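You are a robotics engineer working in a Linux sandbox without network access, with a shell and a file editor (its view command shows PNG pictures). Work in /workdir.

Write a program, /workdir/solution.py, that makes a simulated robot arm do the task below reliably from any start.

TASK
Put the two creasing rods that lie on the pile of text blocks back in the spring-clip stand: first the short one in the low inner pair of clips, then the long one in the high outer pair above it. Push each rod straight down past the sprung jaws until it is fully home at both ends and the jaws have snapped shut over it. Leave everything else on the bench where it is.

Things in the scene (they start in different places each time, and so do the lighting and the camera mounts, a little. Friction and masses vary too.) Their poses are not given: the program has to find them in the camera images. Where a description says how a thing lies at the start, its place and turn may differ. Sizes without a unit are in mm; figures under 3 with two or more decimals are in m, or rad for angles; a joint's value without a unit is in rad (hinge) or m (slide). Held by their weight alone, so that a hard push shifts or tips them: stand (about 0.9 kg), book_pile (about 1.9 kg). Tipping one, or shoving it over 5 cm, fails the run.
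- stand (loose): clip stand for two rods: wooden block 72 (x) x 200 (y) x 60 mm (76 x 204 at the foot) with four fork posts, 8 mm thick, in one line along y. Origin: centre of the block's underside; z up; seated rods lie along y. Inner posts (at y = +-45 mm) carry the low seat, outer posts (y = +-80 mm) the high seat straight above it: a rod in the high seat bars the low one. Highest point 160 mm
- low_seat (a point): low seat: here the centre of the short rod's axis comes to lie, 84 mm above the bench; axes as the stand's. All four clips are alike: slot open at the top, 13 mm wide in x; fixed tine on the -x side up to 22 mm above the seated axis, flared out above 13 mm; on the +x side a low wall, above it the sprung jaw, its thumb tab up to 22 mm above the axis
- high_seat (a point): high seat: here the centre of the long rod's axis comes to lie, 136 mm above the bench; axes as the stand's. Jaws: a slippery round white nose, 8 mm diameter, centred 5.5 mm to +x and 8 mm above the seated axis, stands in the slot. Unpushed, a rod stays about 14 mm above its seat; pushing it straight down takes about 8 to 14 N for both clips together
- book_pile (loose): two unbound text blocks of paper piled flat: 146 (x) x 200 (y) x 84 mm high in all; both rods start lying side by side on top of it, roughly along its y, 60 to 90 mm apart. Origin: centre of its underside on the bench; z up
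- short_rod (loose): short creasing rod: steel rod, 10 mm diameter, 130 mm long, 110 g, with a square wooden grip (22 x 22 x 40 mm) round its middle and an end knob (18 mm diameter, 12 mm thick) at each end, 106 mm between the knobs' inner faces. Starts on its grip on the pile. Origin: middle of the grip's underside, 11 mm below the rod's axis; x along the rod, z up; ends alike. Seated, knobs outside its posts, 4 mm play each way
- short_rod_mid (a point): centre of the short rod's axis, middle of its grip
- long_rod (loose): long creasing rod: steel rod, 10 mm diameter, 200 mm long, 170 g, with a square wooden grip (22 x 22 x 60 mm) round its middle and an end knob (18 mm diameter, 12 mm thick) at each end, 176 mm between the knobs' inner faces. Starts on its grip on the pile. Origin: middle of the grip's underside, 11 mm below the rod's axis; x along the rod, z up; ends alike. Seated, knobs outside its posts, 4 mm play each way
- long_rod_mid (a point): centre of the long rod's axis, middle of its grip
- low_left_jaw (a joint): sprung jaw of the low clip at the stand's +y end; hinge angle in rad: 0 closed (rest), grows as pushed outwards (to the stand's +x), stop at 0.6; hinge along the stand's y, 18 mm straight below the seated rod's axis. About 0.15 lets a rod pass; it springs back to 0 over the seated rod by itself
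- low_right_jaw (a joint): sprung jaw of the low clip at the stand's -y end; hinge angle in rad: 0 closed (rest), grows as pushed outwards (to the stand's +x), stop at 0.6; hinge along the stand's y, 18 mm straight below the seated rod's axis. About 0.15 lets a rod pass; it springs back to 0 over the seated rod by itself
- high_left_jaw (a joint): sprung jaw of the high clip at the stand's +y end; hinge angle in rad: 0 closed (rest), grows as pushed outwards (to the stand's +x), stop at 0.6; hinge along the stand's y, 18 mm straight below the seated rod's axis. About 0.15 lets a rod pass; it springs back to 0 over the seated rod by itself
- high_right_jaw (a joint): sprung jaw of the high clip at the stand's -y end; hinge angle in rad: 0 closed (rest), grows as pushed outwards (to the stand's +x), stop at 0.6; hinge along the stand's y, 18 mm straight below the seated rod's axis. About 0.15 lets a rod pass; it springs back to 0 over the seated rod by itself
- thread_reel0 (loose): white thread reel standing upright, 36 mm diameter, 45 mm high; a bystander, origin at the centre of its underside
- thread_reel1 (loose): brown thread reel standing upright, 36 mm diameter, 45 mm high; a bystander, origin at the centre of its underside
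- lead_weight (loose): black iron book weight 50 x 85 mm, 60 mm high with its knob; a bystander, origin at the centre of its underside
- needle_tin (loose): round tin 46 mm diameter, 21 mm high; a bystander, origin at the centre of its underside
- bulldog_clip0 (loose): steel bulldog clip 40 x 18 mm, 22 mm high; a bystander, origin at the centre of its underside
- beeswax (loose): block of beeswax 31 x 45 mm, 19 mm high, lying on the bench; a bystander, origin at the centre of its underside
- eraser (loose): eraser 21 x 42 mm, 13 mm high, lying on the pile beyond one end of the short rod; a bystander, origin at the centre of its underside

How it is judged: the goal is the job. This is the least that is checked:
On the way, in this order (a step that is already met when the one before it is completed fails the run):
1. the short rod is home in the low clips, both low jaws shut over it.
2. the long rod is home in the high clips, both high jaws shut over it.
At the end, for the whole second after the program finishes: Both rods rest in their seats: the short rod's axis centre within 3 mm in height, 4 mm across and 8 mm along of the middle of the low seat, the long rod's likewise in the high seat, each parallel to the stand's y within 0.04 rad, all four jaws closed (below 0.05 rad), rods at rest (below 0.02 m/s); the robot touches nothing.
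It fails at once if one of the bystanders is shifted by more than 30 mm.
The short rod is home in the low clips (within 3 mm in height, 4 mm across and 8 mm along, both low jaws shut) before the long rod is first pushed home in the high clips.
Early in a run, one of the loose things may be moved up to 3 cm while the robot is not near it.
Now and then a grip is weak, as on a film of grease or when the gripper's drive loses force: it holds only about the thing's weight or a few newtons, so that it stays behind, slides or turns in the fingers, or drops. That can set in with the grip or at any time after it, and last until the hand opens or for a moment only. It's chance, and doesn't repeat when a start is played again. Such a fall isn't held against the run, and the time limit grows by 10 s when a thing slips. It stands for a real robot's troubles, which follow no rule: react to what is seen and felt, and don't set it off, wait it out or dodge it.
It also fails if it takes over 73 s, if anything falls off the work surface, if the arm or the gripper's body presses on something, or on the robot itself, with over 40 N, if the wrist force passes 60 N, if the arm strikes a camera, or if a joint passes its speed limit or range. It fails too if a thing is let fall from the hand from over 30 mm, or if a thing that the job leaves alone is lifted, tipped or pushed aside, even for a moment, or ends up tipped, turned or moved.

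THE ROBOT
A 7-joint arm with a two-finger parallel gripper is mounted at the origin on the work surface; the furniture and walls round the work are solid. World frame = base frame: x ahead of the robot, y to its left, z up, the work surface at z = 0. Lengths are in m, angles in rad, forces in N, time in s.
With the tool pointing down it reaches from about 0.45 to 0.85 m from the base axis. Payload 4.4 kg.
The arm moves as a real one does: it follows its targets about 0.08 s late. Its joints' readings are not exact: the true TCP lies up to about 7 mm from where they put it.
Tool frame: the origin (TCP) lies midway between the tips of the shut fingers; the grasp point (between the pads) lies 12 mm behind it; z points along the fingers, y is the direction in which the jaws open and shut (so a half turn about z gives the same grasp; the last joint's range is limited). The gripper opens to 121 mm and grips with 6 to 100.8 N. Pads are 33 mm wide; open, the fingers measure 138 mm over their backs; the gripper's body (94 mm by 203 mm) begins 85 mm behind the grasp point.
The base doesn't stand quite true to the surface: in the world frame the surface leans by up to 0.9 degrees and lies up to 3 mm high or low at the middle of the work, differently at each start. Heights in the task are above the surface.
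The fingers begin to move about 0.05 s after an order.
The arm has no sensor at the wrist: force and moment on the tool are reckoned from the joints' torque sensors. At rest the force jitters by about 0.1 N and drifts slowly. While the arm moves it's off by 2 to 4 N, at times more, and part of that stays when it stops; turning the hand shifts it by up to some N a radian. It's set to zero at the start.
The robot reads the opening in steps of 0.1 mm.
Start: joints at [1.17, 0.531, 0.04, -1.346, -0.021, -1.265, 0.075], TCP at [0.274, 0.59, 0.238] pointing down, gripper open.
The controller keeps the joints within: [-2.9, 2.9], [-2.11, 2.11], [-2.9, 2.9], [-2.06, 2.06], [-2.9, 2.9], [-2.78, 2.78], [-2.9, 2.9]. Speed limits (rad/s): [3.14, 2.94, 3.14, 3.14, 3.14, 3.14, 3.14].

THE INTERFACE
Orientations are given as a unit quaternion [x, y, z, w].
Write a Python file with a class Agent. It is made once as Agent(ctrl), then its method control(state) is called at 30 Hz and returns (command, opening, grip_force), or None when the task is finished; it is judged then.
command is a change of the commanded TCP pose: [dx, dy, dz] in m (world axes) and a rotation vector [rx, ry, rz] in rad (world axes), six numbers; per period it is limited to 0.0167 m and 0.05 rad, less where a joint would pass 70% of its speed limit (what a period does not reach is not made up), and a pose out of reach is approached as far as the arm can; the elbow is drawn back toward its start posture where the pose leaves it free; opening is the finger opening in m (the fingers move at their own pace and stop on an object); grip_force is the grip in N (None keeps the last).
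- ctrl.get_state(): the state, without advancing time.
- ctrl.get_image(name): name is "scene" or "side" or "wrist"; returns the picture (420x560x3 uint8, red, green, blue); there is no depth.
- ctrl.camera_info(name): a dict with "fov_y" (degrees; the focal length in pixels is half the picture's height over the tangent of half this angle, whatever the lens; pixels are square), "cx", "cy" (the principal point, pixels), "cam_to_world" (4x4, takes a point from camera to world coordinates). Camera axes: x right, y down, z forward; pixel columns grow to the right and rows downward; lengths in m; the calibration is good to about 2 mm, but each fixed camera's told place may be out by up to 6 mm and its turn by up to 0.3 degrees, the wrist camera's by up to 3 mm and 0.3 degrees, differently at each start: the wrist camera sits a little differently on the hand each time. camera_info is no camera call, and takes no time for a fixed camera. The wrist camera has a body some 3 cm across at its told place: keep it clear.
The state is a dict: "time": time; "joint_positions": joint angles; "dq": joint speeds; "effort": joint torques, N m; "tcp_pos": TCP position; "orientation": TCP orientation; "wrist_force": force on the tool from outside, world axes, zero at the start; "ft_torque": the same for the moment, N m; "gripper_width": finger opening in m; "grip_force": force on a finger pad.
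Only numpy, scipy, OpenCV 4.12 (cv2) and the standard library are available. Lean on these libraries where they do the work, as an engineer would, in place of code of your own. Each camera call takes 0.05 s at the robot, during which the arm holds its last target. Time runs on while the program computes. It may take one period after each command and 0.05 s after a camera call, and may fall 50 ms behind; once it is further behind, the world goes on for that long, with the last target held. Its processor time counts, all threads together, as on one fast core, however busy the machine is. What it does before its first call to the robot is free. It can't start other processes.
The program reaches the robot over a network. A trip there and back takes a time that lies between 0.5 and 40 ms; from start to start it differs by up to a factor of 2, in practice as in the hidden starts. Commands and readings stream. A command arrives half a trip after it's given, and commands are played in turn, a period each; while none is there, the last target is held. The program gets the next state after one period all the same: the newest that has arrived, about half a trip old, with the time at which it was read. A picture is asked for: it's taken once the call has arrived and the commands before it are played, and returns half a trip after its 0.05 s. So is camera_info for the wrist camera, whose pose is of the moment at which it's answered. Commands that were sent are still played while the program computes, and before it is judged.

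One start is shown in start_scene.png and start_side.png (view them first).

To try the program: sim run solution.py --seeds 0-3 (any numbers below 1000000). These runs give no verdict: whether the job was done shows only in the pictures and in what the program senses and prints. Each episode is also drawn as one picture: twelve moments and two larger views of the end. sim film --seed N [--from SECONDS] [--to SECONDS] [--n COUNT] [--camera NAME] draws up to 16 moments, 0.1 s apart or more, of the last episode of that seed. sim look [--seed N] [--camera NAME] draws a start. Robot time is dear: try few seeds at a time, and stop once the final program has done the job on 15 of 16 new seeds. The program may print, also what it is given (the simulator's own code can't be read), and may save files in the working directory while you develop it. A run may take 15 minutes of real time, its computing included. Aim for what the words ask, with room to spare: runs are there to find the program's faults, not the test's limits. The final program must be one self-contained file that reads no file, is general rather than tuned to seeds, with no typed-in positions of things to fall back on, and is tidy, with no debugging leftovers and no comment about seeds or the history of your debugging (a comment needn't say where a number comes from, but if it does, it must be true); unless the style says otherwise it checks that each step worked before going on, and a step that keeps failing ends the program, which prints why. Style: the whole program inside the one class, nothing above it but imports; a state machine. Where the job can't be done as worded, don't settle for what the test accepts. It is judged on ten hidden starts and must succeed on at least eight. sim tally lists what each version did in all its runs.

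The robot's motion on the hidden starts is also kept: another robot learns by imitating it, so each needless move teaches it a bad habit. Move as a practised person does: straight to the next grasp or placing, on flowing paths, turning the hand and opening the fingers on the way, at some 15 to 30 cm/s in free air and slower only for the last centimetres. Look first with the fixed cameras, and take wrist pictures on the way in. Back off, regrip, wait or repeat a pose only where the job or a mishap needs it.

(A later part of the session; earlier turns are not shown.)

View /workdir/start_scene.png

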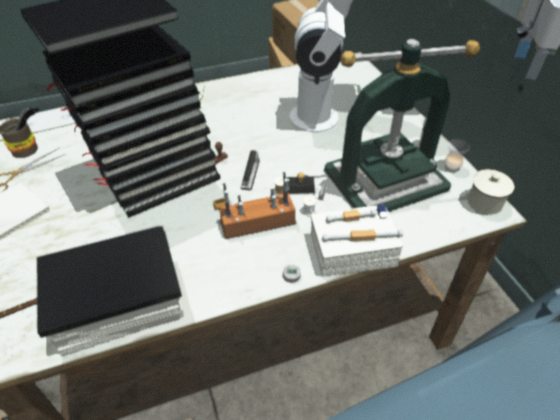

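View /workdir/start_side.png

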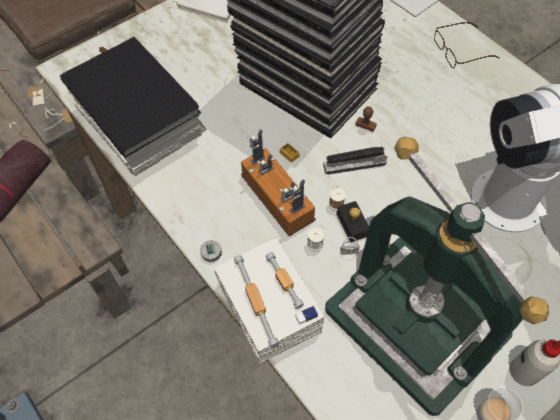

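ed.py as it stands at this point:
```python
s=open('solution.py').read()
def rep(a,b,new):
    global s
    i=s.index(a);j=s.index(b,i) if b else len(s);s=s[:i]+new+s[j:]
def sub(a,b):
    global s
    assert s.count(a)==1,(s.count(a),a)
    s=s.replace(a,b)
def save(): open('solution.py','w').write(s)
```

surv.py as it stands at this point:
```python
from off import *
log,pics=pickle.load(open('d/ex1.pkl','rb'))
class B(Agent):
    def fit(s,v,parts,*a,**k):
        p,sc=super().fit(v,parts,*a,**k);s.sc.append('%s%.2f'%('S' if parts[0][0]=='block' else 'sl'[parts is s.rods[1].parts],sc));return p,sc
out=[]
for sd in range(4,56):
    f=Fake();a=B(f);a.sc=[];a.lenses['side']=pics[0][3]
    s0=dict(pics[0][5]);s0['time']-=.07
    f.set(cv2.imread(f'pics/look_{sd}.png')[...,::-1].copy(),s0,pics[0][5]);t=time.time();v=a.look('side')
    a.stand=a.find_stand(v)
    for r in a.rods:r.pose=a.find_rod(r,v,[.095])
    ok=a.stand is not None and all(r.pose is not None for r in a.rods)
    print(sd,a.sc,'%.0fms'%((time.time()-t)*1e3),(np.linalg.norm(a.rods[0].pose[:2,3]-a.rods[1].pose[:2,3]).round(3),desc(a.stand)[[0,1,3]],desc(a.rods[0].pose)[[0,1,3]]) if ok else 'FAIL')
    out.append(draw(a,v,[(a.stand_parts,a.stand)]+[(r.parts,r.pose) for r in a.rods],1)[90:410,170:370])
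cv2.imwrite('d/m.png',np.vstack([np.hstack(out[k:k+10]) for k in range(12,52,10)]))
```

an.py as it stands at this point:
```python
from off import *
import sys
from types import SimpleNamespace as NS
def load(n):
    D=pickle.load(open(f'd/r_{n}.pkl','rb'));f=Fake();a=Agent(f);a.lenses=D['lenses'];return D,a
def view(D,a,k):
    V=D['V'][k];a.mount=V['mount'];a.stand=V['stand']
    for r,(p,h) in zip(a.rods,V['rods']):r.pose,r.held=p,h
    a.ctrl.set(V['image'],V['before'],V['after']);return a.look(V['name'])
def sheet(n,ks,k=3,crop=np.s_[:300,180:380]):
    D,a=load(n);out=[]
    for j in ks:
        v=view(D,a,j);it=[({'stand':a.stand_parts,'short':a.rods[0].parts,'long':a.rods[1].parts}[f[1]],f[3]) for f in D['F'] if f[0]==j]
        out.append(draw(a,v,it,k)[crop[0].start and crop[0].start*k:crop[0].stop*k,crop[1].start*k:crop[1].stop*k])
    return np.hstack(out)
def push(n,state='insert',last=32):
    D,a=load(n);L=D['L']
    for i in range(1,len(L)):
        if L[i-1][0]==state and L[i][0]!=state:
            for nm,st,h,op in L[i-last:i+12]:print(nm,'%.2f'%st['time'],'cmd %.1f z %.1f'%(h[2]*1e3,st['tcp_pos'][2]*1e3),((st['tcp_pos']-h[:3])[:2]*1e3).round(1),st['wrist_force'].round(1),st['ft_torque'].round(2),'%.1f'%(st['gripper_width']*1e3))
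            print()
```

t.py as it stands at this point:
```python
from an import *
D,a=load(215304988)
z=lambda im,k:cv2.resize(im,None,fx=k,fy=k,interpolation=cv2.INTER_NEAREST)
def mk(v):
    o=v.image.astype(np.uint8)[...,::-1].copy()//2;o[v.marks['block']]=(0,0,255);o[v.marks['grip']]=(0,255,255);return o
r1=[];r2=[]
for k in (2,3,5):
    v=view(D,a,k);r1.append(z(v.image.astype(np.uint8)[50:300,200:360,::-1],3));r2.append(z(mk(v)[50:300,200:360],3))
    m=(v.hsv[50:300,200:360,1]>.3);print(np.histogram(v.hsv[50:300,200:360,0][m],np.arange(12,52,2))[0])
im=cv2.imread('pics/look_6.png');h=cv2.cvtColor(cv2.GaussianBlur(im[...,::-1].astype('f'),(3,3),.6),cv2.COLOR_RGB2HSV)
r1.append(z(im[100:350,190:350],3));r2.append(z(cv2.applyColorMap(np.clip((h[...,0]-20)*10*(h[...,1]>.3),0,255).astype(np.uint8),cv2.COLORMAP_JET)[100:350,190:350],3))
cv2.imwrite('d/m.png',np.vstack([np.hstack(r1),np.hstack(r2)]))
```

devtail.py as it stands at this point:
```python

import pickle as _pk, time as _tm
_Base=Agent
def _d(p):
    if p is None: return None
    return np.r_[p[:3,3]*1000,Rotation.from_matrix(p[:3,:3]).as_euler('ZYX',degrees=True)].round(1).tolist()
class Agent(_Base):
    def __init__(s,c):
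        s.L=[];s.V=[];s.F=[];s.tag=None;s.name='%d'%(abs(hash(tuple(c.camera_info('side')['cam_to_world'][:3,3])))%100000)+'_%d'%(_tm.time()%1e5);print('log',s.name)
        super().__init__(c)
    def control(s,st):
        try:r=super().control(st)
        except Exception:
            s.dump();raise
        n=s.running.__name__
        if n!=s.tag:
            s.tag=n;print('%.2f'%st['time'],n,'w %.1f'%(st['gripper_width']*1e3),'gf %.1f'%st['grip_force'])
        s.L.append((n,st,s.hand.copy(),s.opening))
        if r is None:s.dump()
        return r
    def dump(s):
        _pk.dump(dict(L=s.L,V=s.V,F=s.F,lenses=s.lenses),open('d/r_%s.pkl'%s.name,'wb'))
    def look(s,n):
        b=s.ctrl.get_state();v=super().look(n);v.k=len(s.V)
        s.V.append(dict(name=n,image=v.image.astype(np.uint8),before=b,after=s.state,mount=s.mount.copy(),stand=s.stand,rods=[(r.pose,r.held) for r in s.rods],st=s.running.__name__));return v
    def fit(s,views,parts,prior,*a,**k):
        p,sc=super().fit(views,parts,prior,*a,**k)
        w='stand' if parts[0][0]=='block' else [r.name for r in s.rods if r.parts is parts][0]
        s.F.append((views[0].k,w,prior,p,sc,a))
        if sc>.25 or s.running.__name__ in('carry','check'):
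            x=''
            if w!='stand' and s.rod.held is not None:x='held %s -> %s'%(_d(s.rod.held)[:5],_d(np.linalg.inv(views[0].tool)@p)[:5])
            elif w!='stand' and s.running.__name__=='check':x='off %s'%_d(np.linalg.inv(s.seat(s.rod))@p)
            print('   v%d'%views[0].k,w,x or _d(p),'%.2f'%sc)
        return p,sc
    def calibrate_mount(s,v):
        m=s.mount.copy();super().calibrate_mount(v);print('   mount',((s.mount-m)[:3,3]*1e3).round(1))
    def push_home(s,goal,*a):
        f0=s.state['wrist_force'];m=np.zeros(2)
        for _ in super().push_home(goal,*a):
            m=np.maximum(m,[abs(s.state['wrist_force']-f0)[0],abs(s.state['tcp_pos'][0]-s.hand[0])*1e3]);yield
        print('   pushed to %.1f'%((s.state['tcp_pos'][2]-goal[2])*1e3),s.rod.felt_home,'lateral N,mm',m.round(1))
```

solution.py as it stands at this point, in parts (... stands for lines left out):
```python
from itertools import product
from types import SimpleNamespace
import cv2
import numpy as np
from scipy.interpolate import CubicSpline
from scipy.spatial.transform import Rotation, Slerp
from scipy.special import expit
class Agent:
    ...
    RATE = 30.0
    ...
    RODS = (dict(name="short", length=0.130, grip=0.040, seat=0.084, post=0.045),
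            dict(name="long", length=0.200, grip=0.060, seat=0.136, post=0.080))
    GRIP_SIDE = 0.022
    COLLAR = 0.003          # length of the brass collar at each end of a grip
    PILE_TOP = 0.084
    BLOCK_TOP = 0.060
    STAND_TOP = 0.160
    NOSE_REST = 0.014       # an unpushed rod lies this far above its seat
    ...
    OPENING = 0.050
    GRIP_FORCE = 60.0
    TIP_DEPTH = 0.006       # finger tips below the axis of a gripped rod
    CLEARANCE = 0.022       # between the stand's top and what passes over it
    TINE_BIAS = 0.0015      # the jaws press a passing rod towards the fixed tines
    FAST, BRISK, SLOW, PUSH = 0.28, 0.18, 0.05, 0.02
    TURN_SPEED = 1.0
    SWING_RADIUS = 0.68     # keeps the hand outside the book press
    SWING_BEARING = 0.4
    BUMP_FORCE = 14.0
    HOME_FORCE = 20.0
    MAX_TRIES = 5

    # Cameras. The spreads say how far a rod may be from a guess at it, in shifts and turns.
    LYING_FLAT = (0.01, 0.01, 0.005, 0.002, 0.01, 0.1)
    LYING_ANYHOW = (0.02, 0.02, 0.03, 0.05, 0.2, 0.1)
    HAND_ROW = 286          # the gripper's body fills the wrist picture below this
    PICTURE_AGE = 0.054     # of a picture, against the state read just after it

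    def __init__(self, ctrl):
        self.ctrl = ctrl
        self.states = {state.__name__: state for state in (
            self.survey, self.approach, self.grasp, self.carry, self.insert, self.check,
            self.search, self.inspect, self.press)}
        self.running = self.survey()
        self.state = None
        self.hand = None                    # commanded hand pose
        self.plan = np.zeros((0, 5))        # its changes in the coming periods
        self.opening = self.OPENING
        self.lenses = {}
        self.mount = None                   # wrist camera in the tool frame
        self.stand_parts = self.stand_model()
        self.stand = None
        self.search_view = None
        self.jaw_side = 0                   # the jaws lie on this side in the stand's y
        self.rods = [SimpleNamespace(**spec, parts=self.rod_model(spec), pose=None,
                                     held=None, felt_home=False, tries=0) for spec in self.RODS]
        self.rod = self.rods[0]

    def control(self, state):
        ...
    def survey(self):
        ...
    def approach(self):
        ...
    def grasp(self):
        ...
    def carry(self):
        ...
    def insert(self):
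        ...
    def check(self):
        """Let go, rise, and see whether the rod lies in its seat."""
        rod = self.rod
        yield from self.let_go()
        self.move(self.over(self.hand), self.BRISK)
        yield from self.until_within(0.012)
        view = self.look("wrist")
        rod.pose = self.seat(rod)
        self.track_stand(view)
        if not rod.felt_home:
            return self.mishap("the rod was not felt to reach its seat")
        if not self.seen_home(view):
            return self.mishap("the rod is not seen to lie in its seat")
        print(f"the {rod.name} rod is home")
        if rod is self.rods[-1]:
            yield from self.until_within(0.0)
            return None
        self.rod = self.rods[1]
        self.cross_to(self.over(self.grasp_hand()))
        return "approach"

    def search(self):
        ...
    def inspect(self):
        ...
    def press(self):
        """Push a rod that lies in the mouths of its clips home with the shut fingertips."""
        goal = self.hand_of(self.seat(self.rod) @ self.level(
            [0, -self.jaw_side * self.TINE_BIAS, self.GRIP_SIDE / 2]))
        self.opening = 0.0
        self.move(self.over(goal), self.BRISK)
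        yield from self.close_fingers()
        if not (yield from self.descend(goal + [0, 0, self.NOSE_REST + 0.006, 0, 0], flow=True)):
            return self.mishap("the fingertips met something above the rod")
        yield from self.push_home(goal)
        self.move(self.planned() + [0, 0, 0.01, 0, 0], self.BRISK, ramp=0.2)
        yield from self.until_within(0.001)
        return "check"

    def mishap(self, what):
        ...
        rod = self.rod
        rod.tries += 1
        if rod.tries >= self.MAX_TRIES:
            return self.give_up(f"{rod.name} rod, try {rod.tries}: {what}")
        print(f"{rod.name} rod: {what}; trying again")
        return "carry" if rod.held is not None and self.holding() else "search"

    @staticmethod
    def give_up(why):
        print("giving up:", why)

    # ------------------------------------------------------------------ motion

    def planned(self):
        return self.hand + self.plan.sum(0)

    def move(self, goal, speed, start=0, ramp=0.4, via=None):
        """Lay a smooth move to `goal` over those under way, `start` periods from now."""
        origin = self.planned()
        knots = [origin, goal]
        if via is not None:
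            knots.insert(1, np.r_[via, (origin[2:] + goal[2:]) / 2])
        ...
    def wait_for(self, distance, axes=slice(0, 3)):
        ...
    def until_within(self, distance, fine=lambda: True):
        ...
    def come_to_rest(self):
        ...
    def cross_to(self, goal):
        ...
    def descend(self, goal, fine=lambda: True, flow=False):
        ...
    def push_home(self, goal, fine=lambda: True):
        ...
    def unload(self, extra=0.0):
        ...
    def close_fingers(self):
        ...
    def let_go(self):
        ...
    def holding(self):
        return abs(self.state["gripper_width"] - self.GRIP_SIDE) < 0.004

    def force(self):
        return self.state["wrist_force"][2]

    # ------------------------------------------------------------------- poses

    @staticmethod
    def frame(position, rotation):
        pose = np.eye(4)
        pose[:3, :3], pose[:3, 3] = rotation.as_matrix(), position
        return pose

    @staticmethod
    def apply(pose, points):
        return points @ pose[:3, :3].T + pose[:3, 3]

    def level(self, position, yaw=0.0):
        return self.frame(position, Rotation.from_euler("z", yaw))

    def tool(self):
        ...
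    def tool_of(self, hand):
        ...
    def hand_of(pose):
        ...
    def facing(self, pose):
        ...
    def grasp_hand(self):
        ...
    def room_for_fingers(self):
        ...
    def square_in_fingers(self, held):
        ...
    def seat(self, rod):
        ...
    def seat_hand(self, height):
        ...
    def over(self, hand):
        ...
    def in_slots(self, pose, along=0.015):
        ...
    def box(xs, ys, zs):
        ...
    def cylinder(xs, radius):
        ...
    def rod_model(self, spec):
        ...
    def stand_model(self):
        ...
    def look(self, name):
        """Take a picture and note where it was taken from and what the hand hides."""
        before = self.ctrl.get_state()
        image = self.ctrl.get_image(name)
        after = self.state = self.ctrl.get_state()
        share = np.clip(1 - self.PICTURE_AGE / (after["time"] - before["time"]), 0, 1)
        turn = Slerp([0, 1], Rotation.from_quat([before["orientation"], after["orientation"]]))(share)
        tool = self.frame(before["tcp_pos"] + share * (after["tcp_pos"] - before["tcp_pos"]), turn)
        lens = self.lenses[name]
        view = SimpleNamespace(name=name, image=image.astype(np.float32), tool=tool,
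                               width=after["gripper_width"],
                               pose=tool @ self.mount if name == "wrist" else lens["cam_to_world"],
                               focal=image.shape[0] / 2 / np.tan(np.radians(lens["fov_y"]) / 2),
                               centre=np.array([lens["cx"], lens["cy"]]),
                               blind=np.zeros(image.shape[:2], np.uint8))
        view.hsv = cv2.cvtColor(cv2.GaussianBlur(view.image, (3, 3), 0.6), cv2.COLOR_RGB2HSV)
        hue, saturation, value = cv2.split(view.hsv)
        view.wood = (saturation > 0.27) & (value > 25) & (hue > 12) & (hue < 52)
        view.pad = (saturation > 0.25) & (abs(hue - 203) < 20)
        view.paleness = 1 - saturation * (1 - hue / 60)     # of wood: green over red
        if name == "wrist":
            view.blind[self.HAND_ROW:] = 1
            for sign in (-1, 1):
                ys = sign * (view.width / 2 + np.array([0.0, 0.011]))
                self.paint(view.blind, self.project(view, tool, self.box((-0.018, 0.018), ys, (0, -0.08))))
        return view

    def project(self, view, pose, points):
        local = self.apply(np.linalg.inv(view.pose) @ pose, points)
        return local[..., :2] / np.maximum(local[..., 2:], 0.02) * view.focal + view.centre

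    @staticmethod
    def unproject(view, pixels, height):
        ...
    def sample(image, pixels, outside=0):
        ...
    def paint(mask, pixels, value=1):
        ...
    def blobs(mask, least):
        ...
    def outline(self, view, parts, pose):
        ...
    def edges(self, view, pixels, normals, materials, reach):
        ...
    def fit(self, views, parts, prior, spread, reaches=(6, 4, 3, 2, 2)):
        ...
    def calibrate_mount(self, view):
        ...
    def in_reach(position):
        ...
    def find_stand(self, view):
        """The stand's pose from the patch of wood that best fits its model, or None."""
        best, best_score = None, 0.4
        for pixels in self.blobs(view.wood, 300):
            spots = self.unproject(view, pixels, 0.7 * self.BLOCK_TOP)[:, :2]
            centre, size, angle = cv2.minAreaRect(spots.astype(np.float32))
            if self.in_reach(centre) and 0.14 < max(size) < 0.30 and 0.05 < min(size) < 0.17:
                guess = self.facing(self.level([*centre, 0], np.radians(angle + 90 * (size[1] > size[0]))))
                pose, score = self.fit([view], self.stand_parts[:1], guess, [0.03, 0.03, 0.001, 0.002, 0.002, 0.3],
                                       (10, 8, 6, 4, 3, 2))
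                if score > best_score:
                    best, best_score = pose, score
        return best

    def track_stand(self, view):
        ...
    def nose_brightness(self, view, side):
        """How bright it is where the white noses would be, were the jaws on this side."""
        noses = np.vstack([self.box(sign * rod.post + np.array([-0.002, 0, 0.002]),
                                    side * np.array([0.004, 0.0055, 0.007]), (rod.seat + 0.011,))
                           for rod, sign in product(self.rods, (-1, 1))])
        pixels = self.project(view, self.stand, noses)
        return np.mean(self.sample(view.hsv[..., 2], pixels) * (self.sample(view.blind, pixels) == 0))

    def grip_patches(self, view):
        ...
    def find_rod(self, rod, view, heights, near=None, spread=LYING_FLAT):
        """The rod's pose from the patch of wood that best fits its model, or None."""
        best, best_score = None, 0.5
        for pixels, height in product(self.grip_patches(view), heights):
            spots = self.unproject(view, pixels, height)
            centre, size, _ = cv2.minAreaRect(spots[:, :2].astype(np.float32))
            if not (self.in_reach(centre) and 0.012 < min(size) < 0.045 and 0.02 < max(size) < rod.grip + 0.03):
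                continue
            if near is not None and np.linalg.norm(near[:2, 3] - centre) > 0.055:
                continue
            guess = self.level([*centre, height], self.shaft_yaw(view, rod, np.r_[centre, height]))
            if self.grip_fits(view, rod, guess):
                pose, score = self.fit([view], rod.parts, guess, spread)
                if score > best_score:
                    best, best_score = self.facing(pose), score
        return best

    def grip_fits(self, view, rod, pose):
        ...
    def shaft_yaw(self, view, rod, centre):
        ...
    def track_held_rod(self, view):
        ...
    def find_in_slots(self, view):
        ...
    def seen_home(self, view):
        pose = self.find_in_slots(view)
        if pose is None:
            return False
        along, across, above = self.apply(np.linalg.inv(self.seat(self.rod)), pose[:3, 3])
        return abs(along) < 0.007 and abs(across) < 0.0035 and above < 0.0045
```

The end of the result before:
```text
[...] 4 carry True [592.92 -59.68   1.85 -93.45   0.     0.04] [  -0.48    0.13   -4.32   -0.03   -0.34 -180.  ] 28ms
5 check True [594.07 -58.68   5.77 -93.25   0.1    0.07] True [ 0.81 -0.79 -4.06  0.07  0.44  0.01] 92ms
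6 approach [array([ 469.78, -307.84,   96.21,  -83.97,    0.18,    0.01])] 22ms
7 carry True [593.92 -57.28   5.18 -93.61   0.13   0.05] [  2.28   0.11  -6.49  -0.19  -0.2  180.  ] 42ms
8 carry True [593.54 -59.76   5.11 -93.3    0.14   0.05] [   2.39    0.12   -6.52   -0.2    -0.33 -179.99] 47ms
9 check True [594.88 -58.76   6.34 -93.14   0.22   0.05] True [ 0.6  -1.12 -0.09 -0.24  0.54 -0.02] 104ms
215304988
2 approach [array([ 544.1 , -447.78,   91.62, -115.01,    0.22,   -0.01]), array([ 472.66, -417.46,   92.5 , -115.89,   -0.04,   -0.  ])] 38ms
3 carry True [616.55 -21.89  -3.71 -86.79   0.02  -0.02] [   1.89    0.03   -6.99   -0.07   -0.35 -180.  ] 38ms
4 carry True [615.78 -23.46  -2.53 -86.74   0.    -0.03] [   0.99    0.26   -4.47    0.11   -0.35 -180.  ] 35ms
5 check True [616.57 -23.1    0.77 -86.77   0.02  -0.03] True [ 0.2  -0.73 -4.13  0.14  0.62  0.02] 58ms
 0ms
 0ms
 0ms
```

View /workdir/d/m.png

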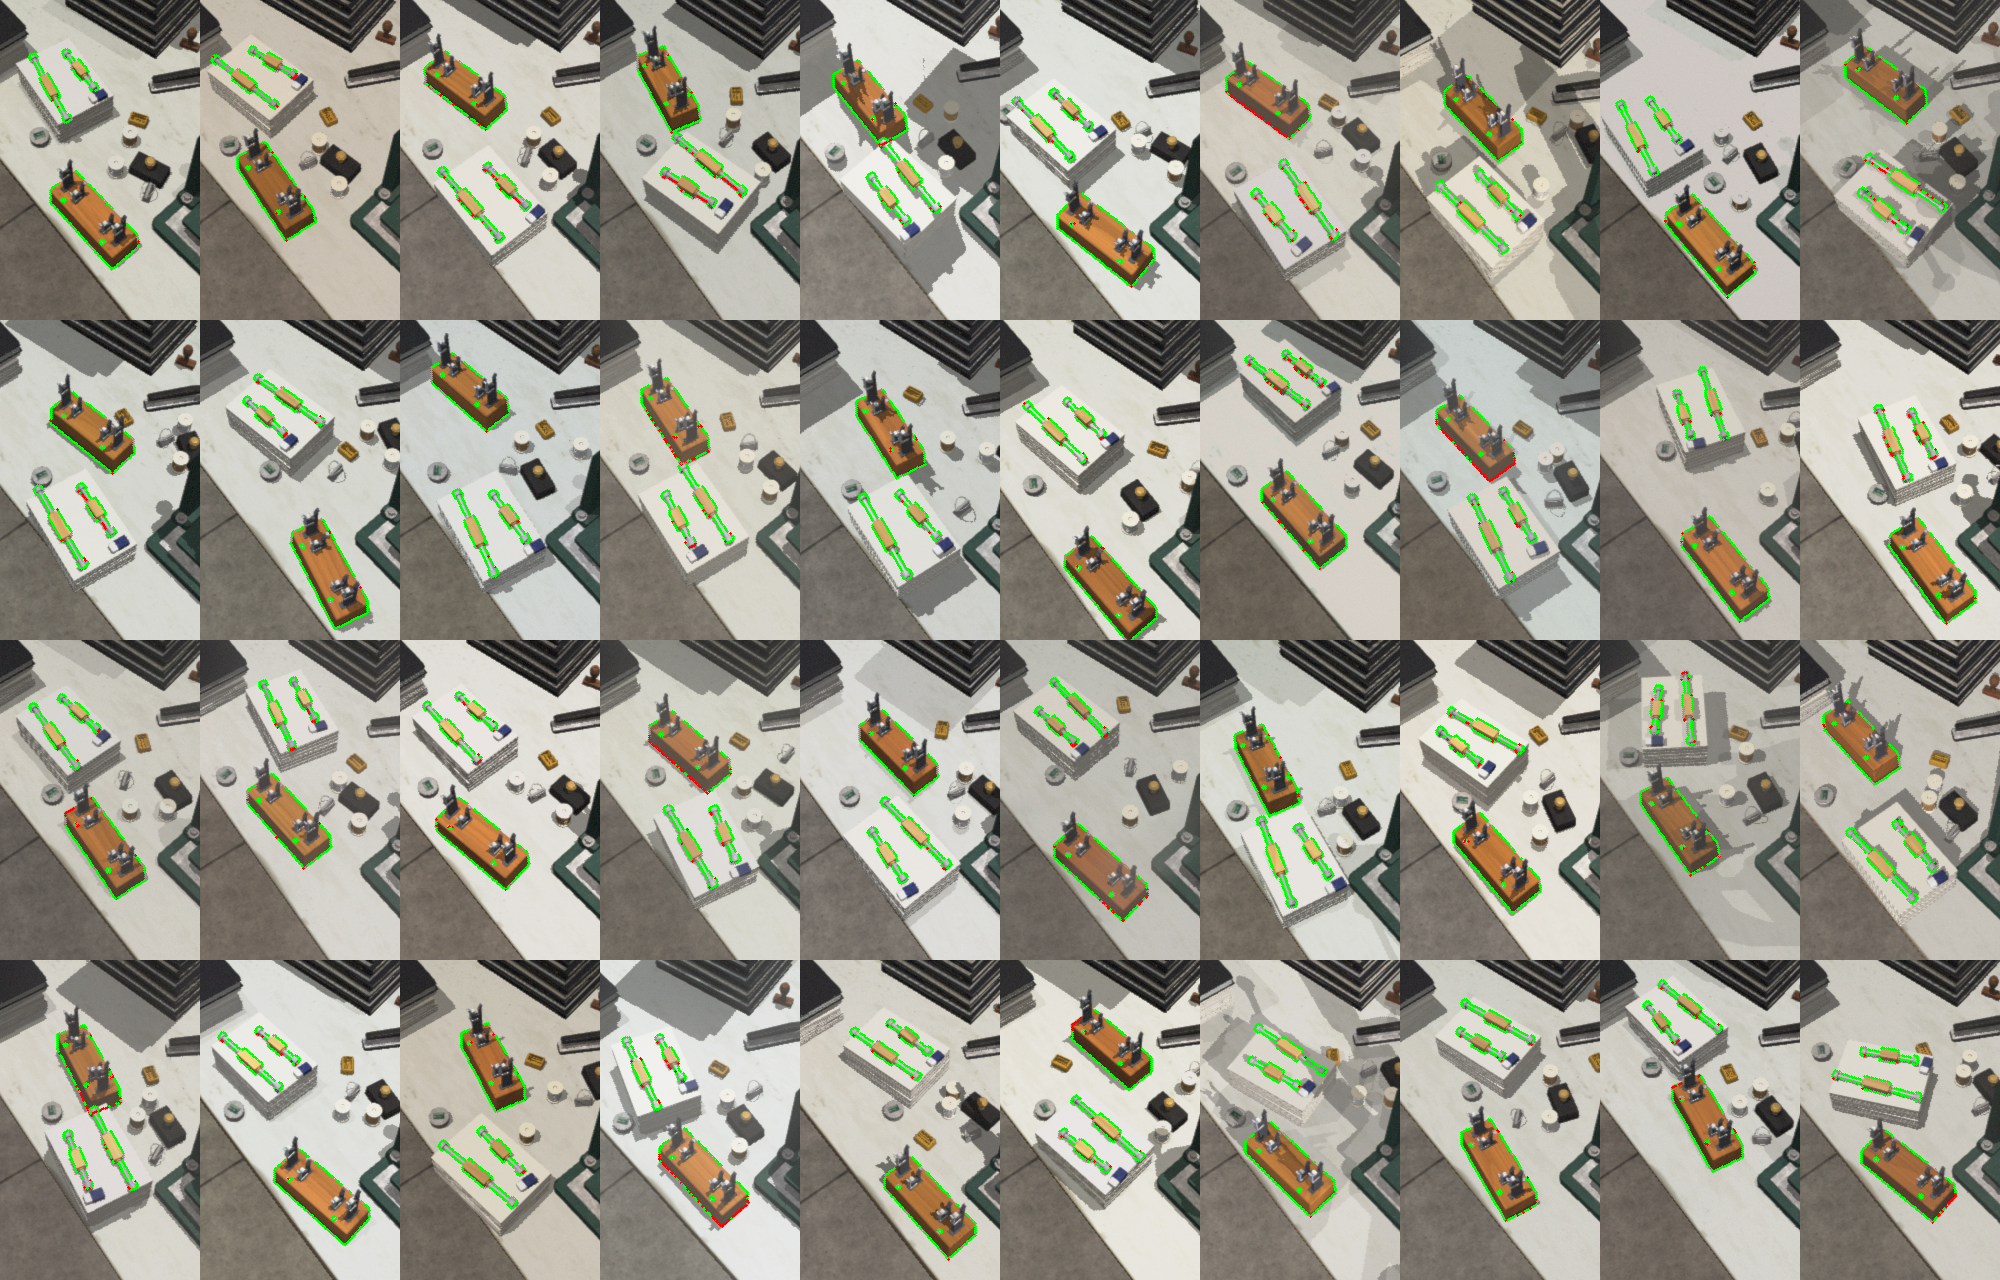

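```bash
cd /workdir; python3 - <<'E'
from ed import *
sub('''        view.hsv = cv2.cvtColor(cv2.GaussianBlur(view.image, (3, 3), 0.6), cv2.COLOR_RGB2HSV)
        hue, saturation, value = cv2.split(view.hsv)
        view.wood = (saturation > 0.27) & (value > 25) & (hue > 12) & (hue < 52)''','''        haze = 0.8 * float(np.percentile(image[::4, ::4], 0.5))
        smooth = np.maximum(cv2.GaussianBlur(view.image, (3, 3), 0.6) - haze, 0)
        hue, saturation, view.value = cv2.split(cv2.cvtColor(smooth, cv2.COLOR_RGB2HSV))
        view.wood = (saturation > 0.33) & (view.value > 14) & (hue > 6) & (hue < 52)''')
sub('view.hsv[..., 2]','view.value')
save()
E
OMP_NUM_THREADS=1 python3 surv.py | cut -d'(' -f1 | paste - - ; cat > t.py <<'E'
from an import *
out=[];o2=[]
for n,k in [(215272162,5),(215278415,5),(215304988,5),(215035137,9)]:
    D,a=load(n);v=view(D,a,k);a.rod=a.rods[k>5];a.jaw_side=1;a.track_stand(v);p=a.find_in_slots(v)
    out.append(draw(a,v,[(a.stand_parts,a.stand),(a.rod.parts,p)],5)[450:1500,1170:1670])
    print(v.tool[2,3],desc(a.stand),desc(p))
cv2.imwrite('d/m.png',np.hstack(out))
E
python3 t.py
```

View /workdir/d/m.png

```text
4 ['S0.87', 's0.12', 's0.91', 'l0.91'] 90ms 	5 ['S0.89', 's0.46', 's0.36', 's0.96', 's0.31', 'l0.50', 'l0.93'] 119ms 
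6 ['S0.85', 's0.19', 's1.00', 'l0.99'] 78ms 	7 ['S0.92', 's0.35', 's0.91', 'l0.94'] 77ms 
8 ['S0.92', 's0.85', 's0.46', 's0.37', 'l0.90'] 91ms 	9 ['S0.83', 's0.18', 's0.95', 's0.25', 's0.34', 's0.30', 'l0.94', 'l0.45'] 136ms 
10 ['S0.67', 's0.25', 's0.12', 's0.84', 'l0.41', 'l0.87'] 108ms 	11 ['S0.86', 's0.82', 'l0.82'] 63ms 
12 ['S0.88', 's0.36', 's0.88', 'l0.96'] 82ms 	13 ['S0.92', 's0.88', 's0.34', 'l0.96'] 78ms 
14 ['S0.86', 's0.28', 's0.33', 's0.79', 'l0.86'] 94ms 	15 ['S0.92', 's0.35', 's0.97', 's0.16', 's0.33', 's0.23', 'l0.91'] 115ms 
16 ['S0.92', 's0.24', 's0.97', 's0.39', 'l0.96'] 82ms 	17 ['S0.92', 's0.91', 's0.26', 's0.44', 's0.40', 'l0.94', 'l0.25'] 116ms 
18 ['S0.81', 's0.27', 's0.79', 's0.27', 'l0.90'] 93ms 	19 ['S0.86', 's0.71', 'l0.97'] 58ms 
20 ['S0.82', 's0.27', 's0.95', 's0.24', 'l0.35', 'l0.91'] 99ms 	21 ['S0.90', 's0.34', 's0.94', 's0.46', 'l0.98'] 93ms 
22 ['S0.61', 's0.30', 's0.91', 'l0.87'] 84ms 	23 ['S0.85', 's0.29', 's0.95', 'l0.93'] 81ms 
24 ['S0.91', 's0.98', 's0.23', 's0.18', 'l0.98'] 91ms 	25 ['S0.85', 's0.24', 's0.88', 'l0.84'] 89ms 
26 ['S0.87', 's0.28', 's0.82', 'l0.89'] 80ms 	27 ['S0.93', 's0.91', 's0.54', 'l0.90'] 76ms 
28 ['S0.87', 's0.32', 's0.98', 'l0.91'] 77ms 	29 ['S0.72', 's0.36', 's0.95', 'l0.92'] 83ms 
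30 ['S0.90', 's0.16', 's0.98', 'l0.97'] 79ms 	31 ['S0.93', 's0.96', 's0.24', 'l0.92'] 77ms 
32 ['S0.88', 's0.72', 's0.39', 's0.19', 'l0.74'] 101ms 	33 ['S0.49', 's0.93', 's0.33', 'l0.88'] 83ms 
34 ['S0.93', 's0.97', 's0.35', 's0.53', 'l0.97'] 97ms 	35 ['S0.91', 's0.17', 's0.80', 's0.29', 'l0.86'] 88ms 
36 ['S0.90', 's0.41', 's0.95', 's0.39', 's0.38', 'l0.93'] 107ms 	37 ['S0.90', 's0.93', 's0.40', 'l0.87'] 85ms 
38 ['S0.90', 's0.29', 's0.97', 's0.36', 'l0.45', 'l0.88'] 101ms 	39 ['S0.77', 's0.20', 's0.13', 's0.91', 'l0.92'] 84ms 
40 ['S0.86', 's0.25', 's0.45', 's0.96', 'l0.94'] 84ms 	41 ['S0.93', 's0.22', 's0.94', 'l0.91'] 79ms 
42 ['S0.88', 's0.25', 's1.00', 'l0.97'] 80ms 	43 ['S0.93', 's0.88', 'l0.48', 'l0.90'] 73ms 
44 ['S0.88', 's0.83', 's0.28', 'l0.84', 'l0.35'] 98ms 	45 ['S0.84', 's0.28', 's0.95', 'l0.97'] 85ms 
46 ['S0.76', 's0.42', 's0.92', 'l0.88'] 82ms 	47 ['S0.91', 's0.95', 's0.47', 'l0.92'] 78ms 
48 ['S0.87', 's0.24', 's0.98', 'l1.00'] 84ms 	49 ['S0.79', 's0.87', 's0.11', 'l0.94'] 78ms 
50 ['S0.92', 's0.98', 'l0.97'] 69ms 	51 ['S0.85', 's0.20', 's0.10', 's0.96', 'l0.93'] 91ms 
52 ['S0.91', 's0.96', 'l0.93'] 63ms 	53 ['S0.86', 's0.92', 's0.60', 's0.27', 's0.35', 'l0.33', 'l0.94'] 118ms 
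54 ['S0.86', 's0.90', 's0.36', 's0.43', 'l0.92', 'l0.56'] 102ms 	55 ['S0.82', 's0.97', 's0.46', 'l0.95'] 81ms 
0.1602611407693788 [ 416.24 -365.18    0.61  -99.95    0.13    0.14] [ 415.46 -364.21   79.46 -100.1     0.2     0.12]
0.16270769726322068 [594.07 -58.68   5.77 -93.25   0.1    0.07] [593.13 -59.56  85.58 -93.17   0.55   0.07]
0.15945231356682138 [616.57 -23.09   0.74 -86.77   0.02  -0.03] [615.9  -23.36  80.56 -86.62   0.67  -0.01]
0.1596034815979417 [ 459.31 -330.18    0.63  -93.52    0.01   -0.09] [ 458.66 -330.03  140.13  -93.17    0.2    -0.05]
```

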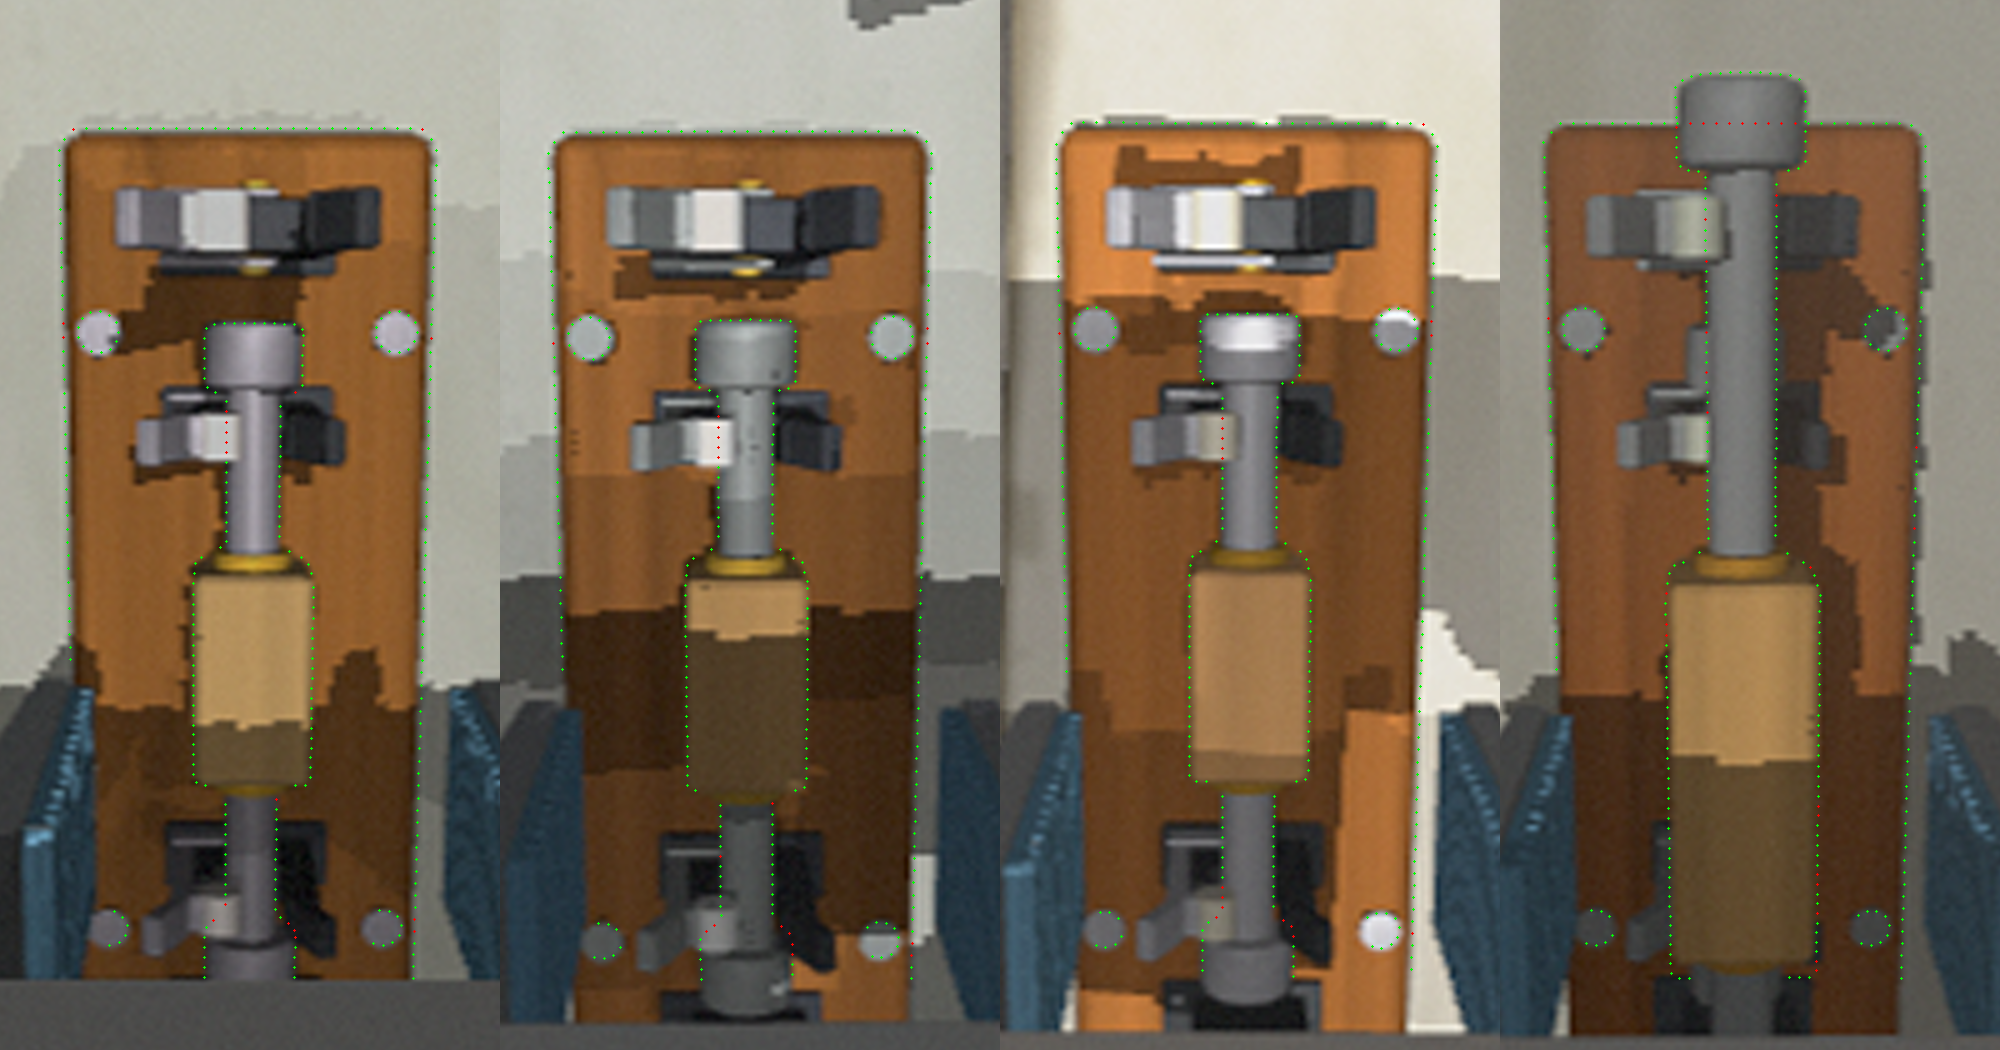

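```bash
cd /workdir; python3 - <<'E'
from ed import *
sub('''    HAND_ROW = 286          # the gripper's body fills the wrist picture below this
''','')
sub('''        self.stand_parts = ''','''        self.hand_row = None                # the gripper's body fills the wrist picture below this
        self.stand_parts = ''')
sub('''            view.blind[self.HAND_ROW:] = 1
''','''            self.hand_row = self.hand_row or self.find_hand_row(view)
            view.blind[self.hand_row:] = 1
''')
sub('''    def project(self''','''    @staticmethod
    def find_hand_row(view):
        """The row just above the level edge of the gripper's body."""
        rows, columns = view.value.shape
        middle = view.image[rows // 2:, 3 * columns // 8:5 * columns // 8]
        change = np.median(np.abs(middle[2:] - middle[:-2]).sum(2), axis=1)
        return rows // 2 + int(np.flatnonzero(change > 0.5 * change.max())[-1]) - 4

    def project(self''')
sub('''        self.move(self.over(self.hand), self.BRISK)
        yield from self.until_within(0.012)''','''        self.move(self.over(self.hand), self.FAST)
        yield from self.until_within(0.001)''')
sub('above < 0.0045','above < 0.006')
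sub('''        if not self.seen_home(view):''','''        if not (rod.pressed or self.seen_home(view)):''')
sub('felt_home=False, ','felt_home=False, pressed=False, ')
sub('''        yield from self.push_home(goal)
''','''        yield from self.push_home(goal)
        self.rod.pressed = self.rod.felt_home
''')
sub('best, best_score = None, 0.4\n','best, best_score = None, 0.3\n')
sub('best, best_score = None, 0.5\n','best, best_score = None, 0.55\n')
save()
E
python3 - <<'E'
from an import *
import glob
for f in glob.glob('d/r_*'):
    D,a=load(f[4:-4]);v=view(D,a,1);print(a.hand_row,end=' ')
E
cat > fault.py <<'E'

_Log=Agent
class Agent(_Log):
    """FAULTS: list of (state, rod index, delay in s, kind)."""
    def control(s,st):
        r=super().control(st)
        if r is None:return r
        if not hasattr(s,'todo'):s.todo=list(FAULTS);s.t0=None;s.until=-1;s.loose=False
        n=s.running.__name__
        if s.todo and n==s.todo[0][0] and s.rod is s.rods[s.todo[0][1]]:
            s.t0=s.t0 or st['time']
            if st['time']-s.t0>=s.todo[0][2]:
                k=s.todo.pop(0)[3];s.t0=None;print('   FAULT',k,st['tcp_pos'].round(3))
                if k=='drop':s.until=st['time']+.15
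                else:s.loose=True
        if s.opening>0:s.loose=False
        if st['time']<s.until:return r[0],.026,r[2]
        if s.loose:return r[0],.0228,r[2]
        return r
E
cat > gof.sh <<'E'
(cat solution.py devtail.py fault.py; echo "FAULTS=$2") > dev_f.py; sim run dev_f.py --seeds $1
E
sed -i "s/if sc>.25 or/if sc>.5 or/" devtail.py
sh gof.sh 6 "[('carry',0,0.0,'drop'),('insert',0,1.2,'loose'),('insert',1,0.3,'drop')]";  sh gof.sh 8 "[('carry',0,1.3,'drop'),('carry',1,0.7,'drop')]"
```

```text
283 292 290 291 281 290 294 seed 6: ran (25.35 s, 0.05 s of it while the program computed)
  peaks (forces smoothed over 0.04 s; joint_speed as a share of its limit): {'wrist_N': 25.18, 'joint_speed': 0.18}
  printed:
    log 72135_15667
       v0 stand [461.8, -410.2, -0.1, -100.9, 0.0, -0.0] 0.90
       v0 short [622.6, -148.4, 94.5, 96.5, -0.0, 0.0] 1.00
       v0 long [546.0, -168.1, 92.6, 103.2, -0.2, -0.0] 0.99
       mount [ 0.  -1.3  4.4]
    0.00 survey w 121.2 gf 0.0
    0.25 approach w 121.2 gf 0.0
       v2 short [625.2, -147.9, 96.0, 97.3, -0.1, -0.0] 0.97
       v2 long [549.8, -167.8, 97.0, 104.2, -0.3, 0.0] 0.92
    3.68 grasp w 50.0 gf 0.0
    5.33 carry w 21.8 gf 60.0
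       FAULT drop [ 0.625 -0.148  0.09 ]
       v3 short held [0.1, -0.0, -5.8, 0.0, -0.2] -> [1.4, -0.5, 0.6, -0.1, -0.2] 0.89
       v3 stand [489.8, -416.9, 1.6, -100.3, 0.1, -0.0] 0.99
       v4 short held [1.4, -0.5, 0.6, -0.1, -0.2] -> [1.2, -0.3, 5.6, -0.2, -0.2] 0.96
       v4 stand [490.1, -416.4, 1.9, -100.1, 0.1, -0.0] 0.99
    7.28 insert w 21.6 gf 59.8
       FAULT loose [ 0.489 -0.415  0.111]
       pushed to -6.7 False lateral N,mm [2.8 0.7]
    9.82 check w 22.9 gf 2.0
       v5 stand [489.7, -416.7, 2.7, -100.2, 0.1, -0.0] 1.00
    short rod: the rod was not felt to reach its seat; trying again
    10.66 search w 50.0 gf 0.0
       v6 stand [489.8, -416.8, 3.2, -100.2, 0.1, -0.0] 0.99
       v6 short [488.2, -416.2, 97.8, -100.1, 0.9, -0.0] 0.95
       v6 short [488.2, -416.2, 97.9, -100.1, 0.9, -0.0] 0.97
    11.34 press w 50.0 gf 0.0
       pushed to 1.1 True lateral N,mm [2.1 0.9]
    14.32 check w 0.5 gf 0.0
       v7 stand [489.7, -416.9, 3.5, -100.2, 0.1, -0.0] 1.00
    the short rod is home
    14.93 approach w 49.9 gf 0.0
       v8 long [549.0, -169.0, 96.8, 103.7, -0.0, 0.0] 0.88
    16.18 grasp w 50.0 gf 0.0
    17.69 carry w 21.8 gf 60.0
       v9 long held [0.4, -0.0, -5.8, 0.0, -0.0] -> [0.3, -0.0, -5.3, -0.1, -0.0] 0.98
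       v9 stand [490.8, -415.0, 1.8, -100.1, 0.1, -0.1] 1.00
       v10 long held [0.3, -0.0, -5.3, -0.1, -0.0] -> [0.7, -0.1, -5.8, -0.2, -0.0] 0.92
       v10 stand [490.1, -415.8, 2.1, -100.0, 0.1, -0.1] 0.99
    19.43 insert w 21.8 gf 60.0
       FAULT drop [ 0.49  -0.414  0.183]
    long rod: the rod slipped out of the fingers; trying again
    20.07 search w 17.0 gf 0.0
       v11 stand [489.9, -416.9, 3.4, -100.2, 0.1, -0.1] 0.98
       v11 long [490.3, -415.9, 143.2, -101.4, -0.3, -0.1] 0.93
       v11 long [490.5, -415.8, 145.5, -101.5, -0.0, -0.1] 0.93
    21.01 press w 50.0 gf 0.0
       pushed to 1.1 True lateral N,mm [1.6 0.5]
    23.48 check w 0.5 gf 0.0
       v12 stand [489.8, -416.7, 2.7, -100.2, 0.1, -0.1] 0.99
    the long rod is home
seed 6 drawn, picture: /workdir/pics/film_12_6.png
1 run
seed 8: stopped at 29.61 s: the force at the wrist passed 60 N (29.61 s, 0.09 s of it while the program computed)
  peaks (forces smoothed over 0.04 s; joint_speed as a share of its limit): {'wrist_N': 60.16, 'joint_speed': 0.18}
  printed:
    log 10168_15722
       v0 stand [594.9, -38.7, -0.1, -87.2, -0.0, 0.0] 0.92
       v0 short [534.2, -462.4, 94.8, 64.4, 0.0, 0.0] 0.91
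       v0 long [463.5, -430.9, 95.4, 63.6, 0.2, -0.0] 0.90
       mount [0.  0.4 2.5]
    0.00 survey w 121.2 gf 0.0
    0.17 approach w 121.2 gf 0.0
       v2 short [544.3, -447.7, 91.3, 65.1, -0.3, 0.0] 0.93
       v2 long [472.1, -417.2, 90.2, 64.1, 0.0, -0.0] 0.96
    4.81 grasp w 50.0 gf 0.0
    6.61 carry w 21.8 gf 64.5
       FAULT drop [ 0.564 -0.279  0.182]
    short rod: the rod slipped out of the fingers; trying again
    8.28 search w 15.7 gf 0.0
       v3 stand [616.3, -22.1, -3.1, -86.7, 0.0, 0.0] 0.98
       v3 short [616.3, -24.6, 77.9, -86.8, 0.1, 0.0] 0.52
    8.74 press w 49.5 gf 0.0
       pushed to -6.6 False lateral N,mm [1.7 0.6]
    12.31 check w 0.5 gf 0.0
       v4 stand [616.0, -23.1, 0.5, -86.7, 0.0, 0.0] 0.99
    short rod: the rod was not felt to reach its seat; trying again
    12.91 search w 49.9 gf 0.0
       v5 stand [616.1, -23.3, 1.9, -86.7, 0.0, 0.0] 1.00
       v5 short [541.3, -234.5, 12.7, 76.2, 2.2, -0.3] 0.92
       v5 short [546.6, -223.6, 28.6, 74.8, 0.7, 0.9] 0.63
       v5 short [553.0, -211.1, 52.3, 75.6, 2.3, 3.7] 0.51
    13.57 inspect w 50.0 gf 0.0
       v6 short [541.7, -235.2, 8.1, 76.3, -2.2, 0.2] 0.98
       v6 short [541.6, -235.2, 9.9, -103.5, 0.6, -0.8] 0.96
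    16.27 grasp w 50.0 gf 0.0
    17.67 carry w 21.8 gf 60.0
       v7 short held [0.5, 0.0, -5.6, 0.0, -0.7] -> [0.6, 0.1, -3.7, 0.2, -0.7] 0.97
       v7 stand [614.6, -22.6, 2.1, -86.7, 0.0, -0.0] 0.93
       v8 short held [0.6, 0.1, -3.7, 0.2, -0.7] -> [0.6, -0.0, -3.4, 0.1, -0.7] 0.94
       v8 stand [615.9, -23.5, 0.7, -86.8, 0.0, -0.0] 0.98
    19.60 insert w 21.8 gf 60.0
       pushed to -4.4 True lateral N,mm [4.4 1. ]
    22.13 check w 21.8 gf 60.0
       v9 stand [618.9, -22.9, 1.0, -86.6, 0.0, -0.0] 1.00
       v9 short off [0.6, -1.2, -3.2, -0.3, 1.0, 0.0] 0.95
       v9 short off [1.1, -0.4, 17.1, -0.2, 0.5, -0.0] 0.73
    the short rod is home
    23.00 approach w 50.0 gf 0.0
       v10 long [473.4, -418.4, 95.6, 63.8, -0.4, 0.0] 0.94
    24.83 grasp w 50.0 gf 0.0
    26.47 carry w 21.8 gf 60.0
       FAULT drop [ 0.478 -0.409  0.185]
    long rod: the rod slipped out of the fingers; trying again
    27.53 search w 15.7 gf 0.0
       v11 long [445.5, -355.2, 10.4, 56.2, 0.3, 2.0] 0.80
       v11 long [453.0, -352.9, 44.8, 57.2, 5.2, 3.8] 0.51
    28.00 inspect w 49.5 gf 0.0
seed 8 drawn, picture: /workdir/pics/film_13_8.png
1 run
```

```bash
cd /workdir; sim film --seed 8 --from 27 --to 29.6 --n 9 --camera side
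```

View /workdir/pics/film_13_8.png

```text
picture: /workdir/pics/part_0_8.png
```

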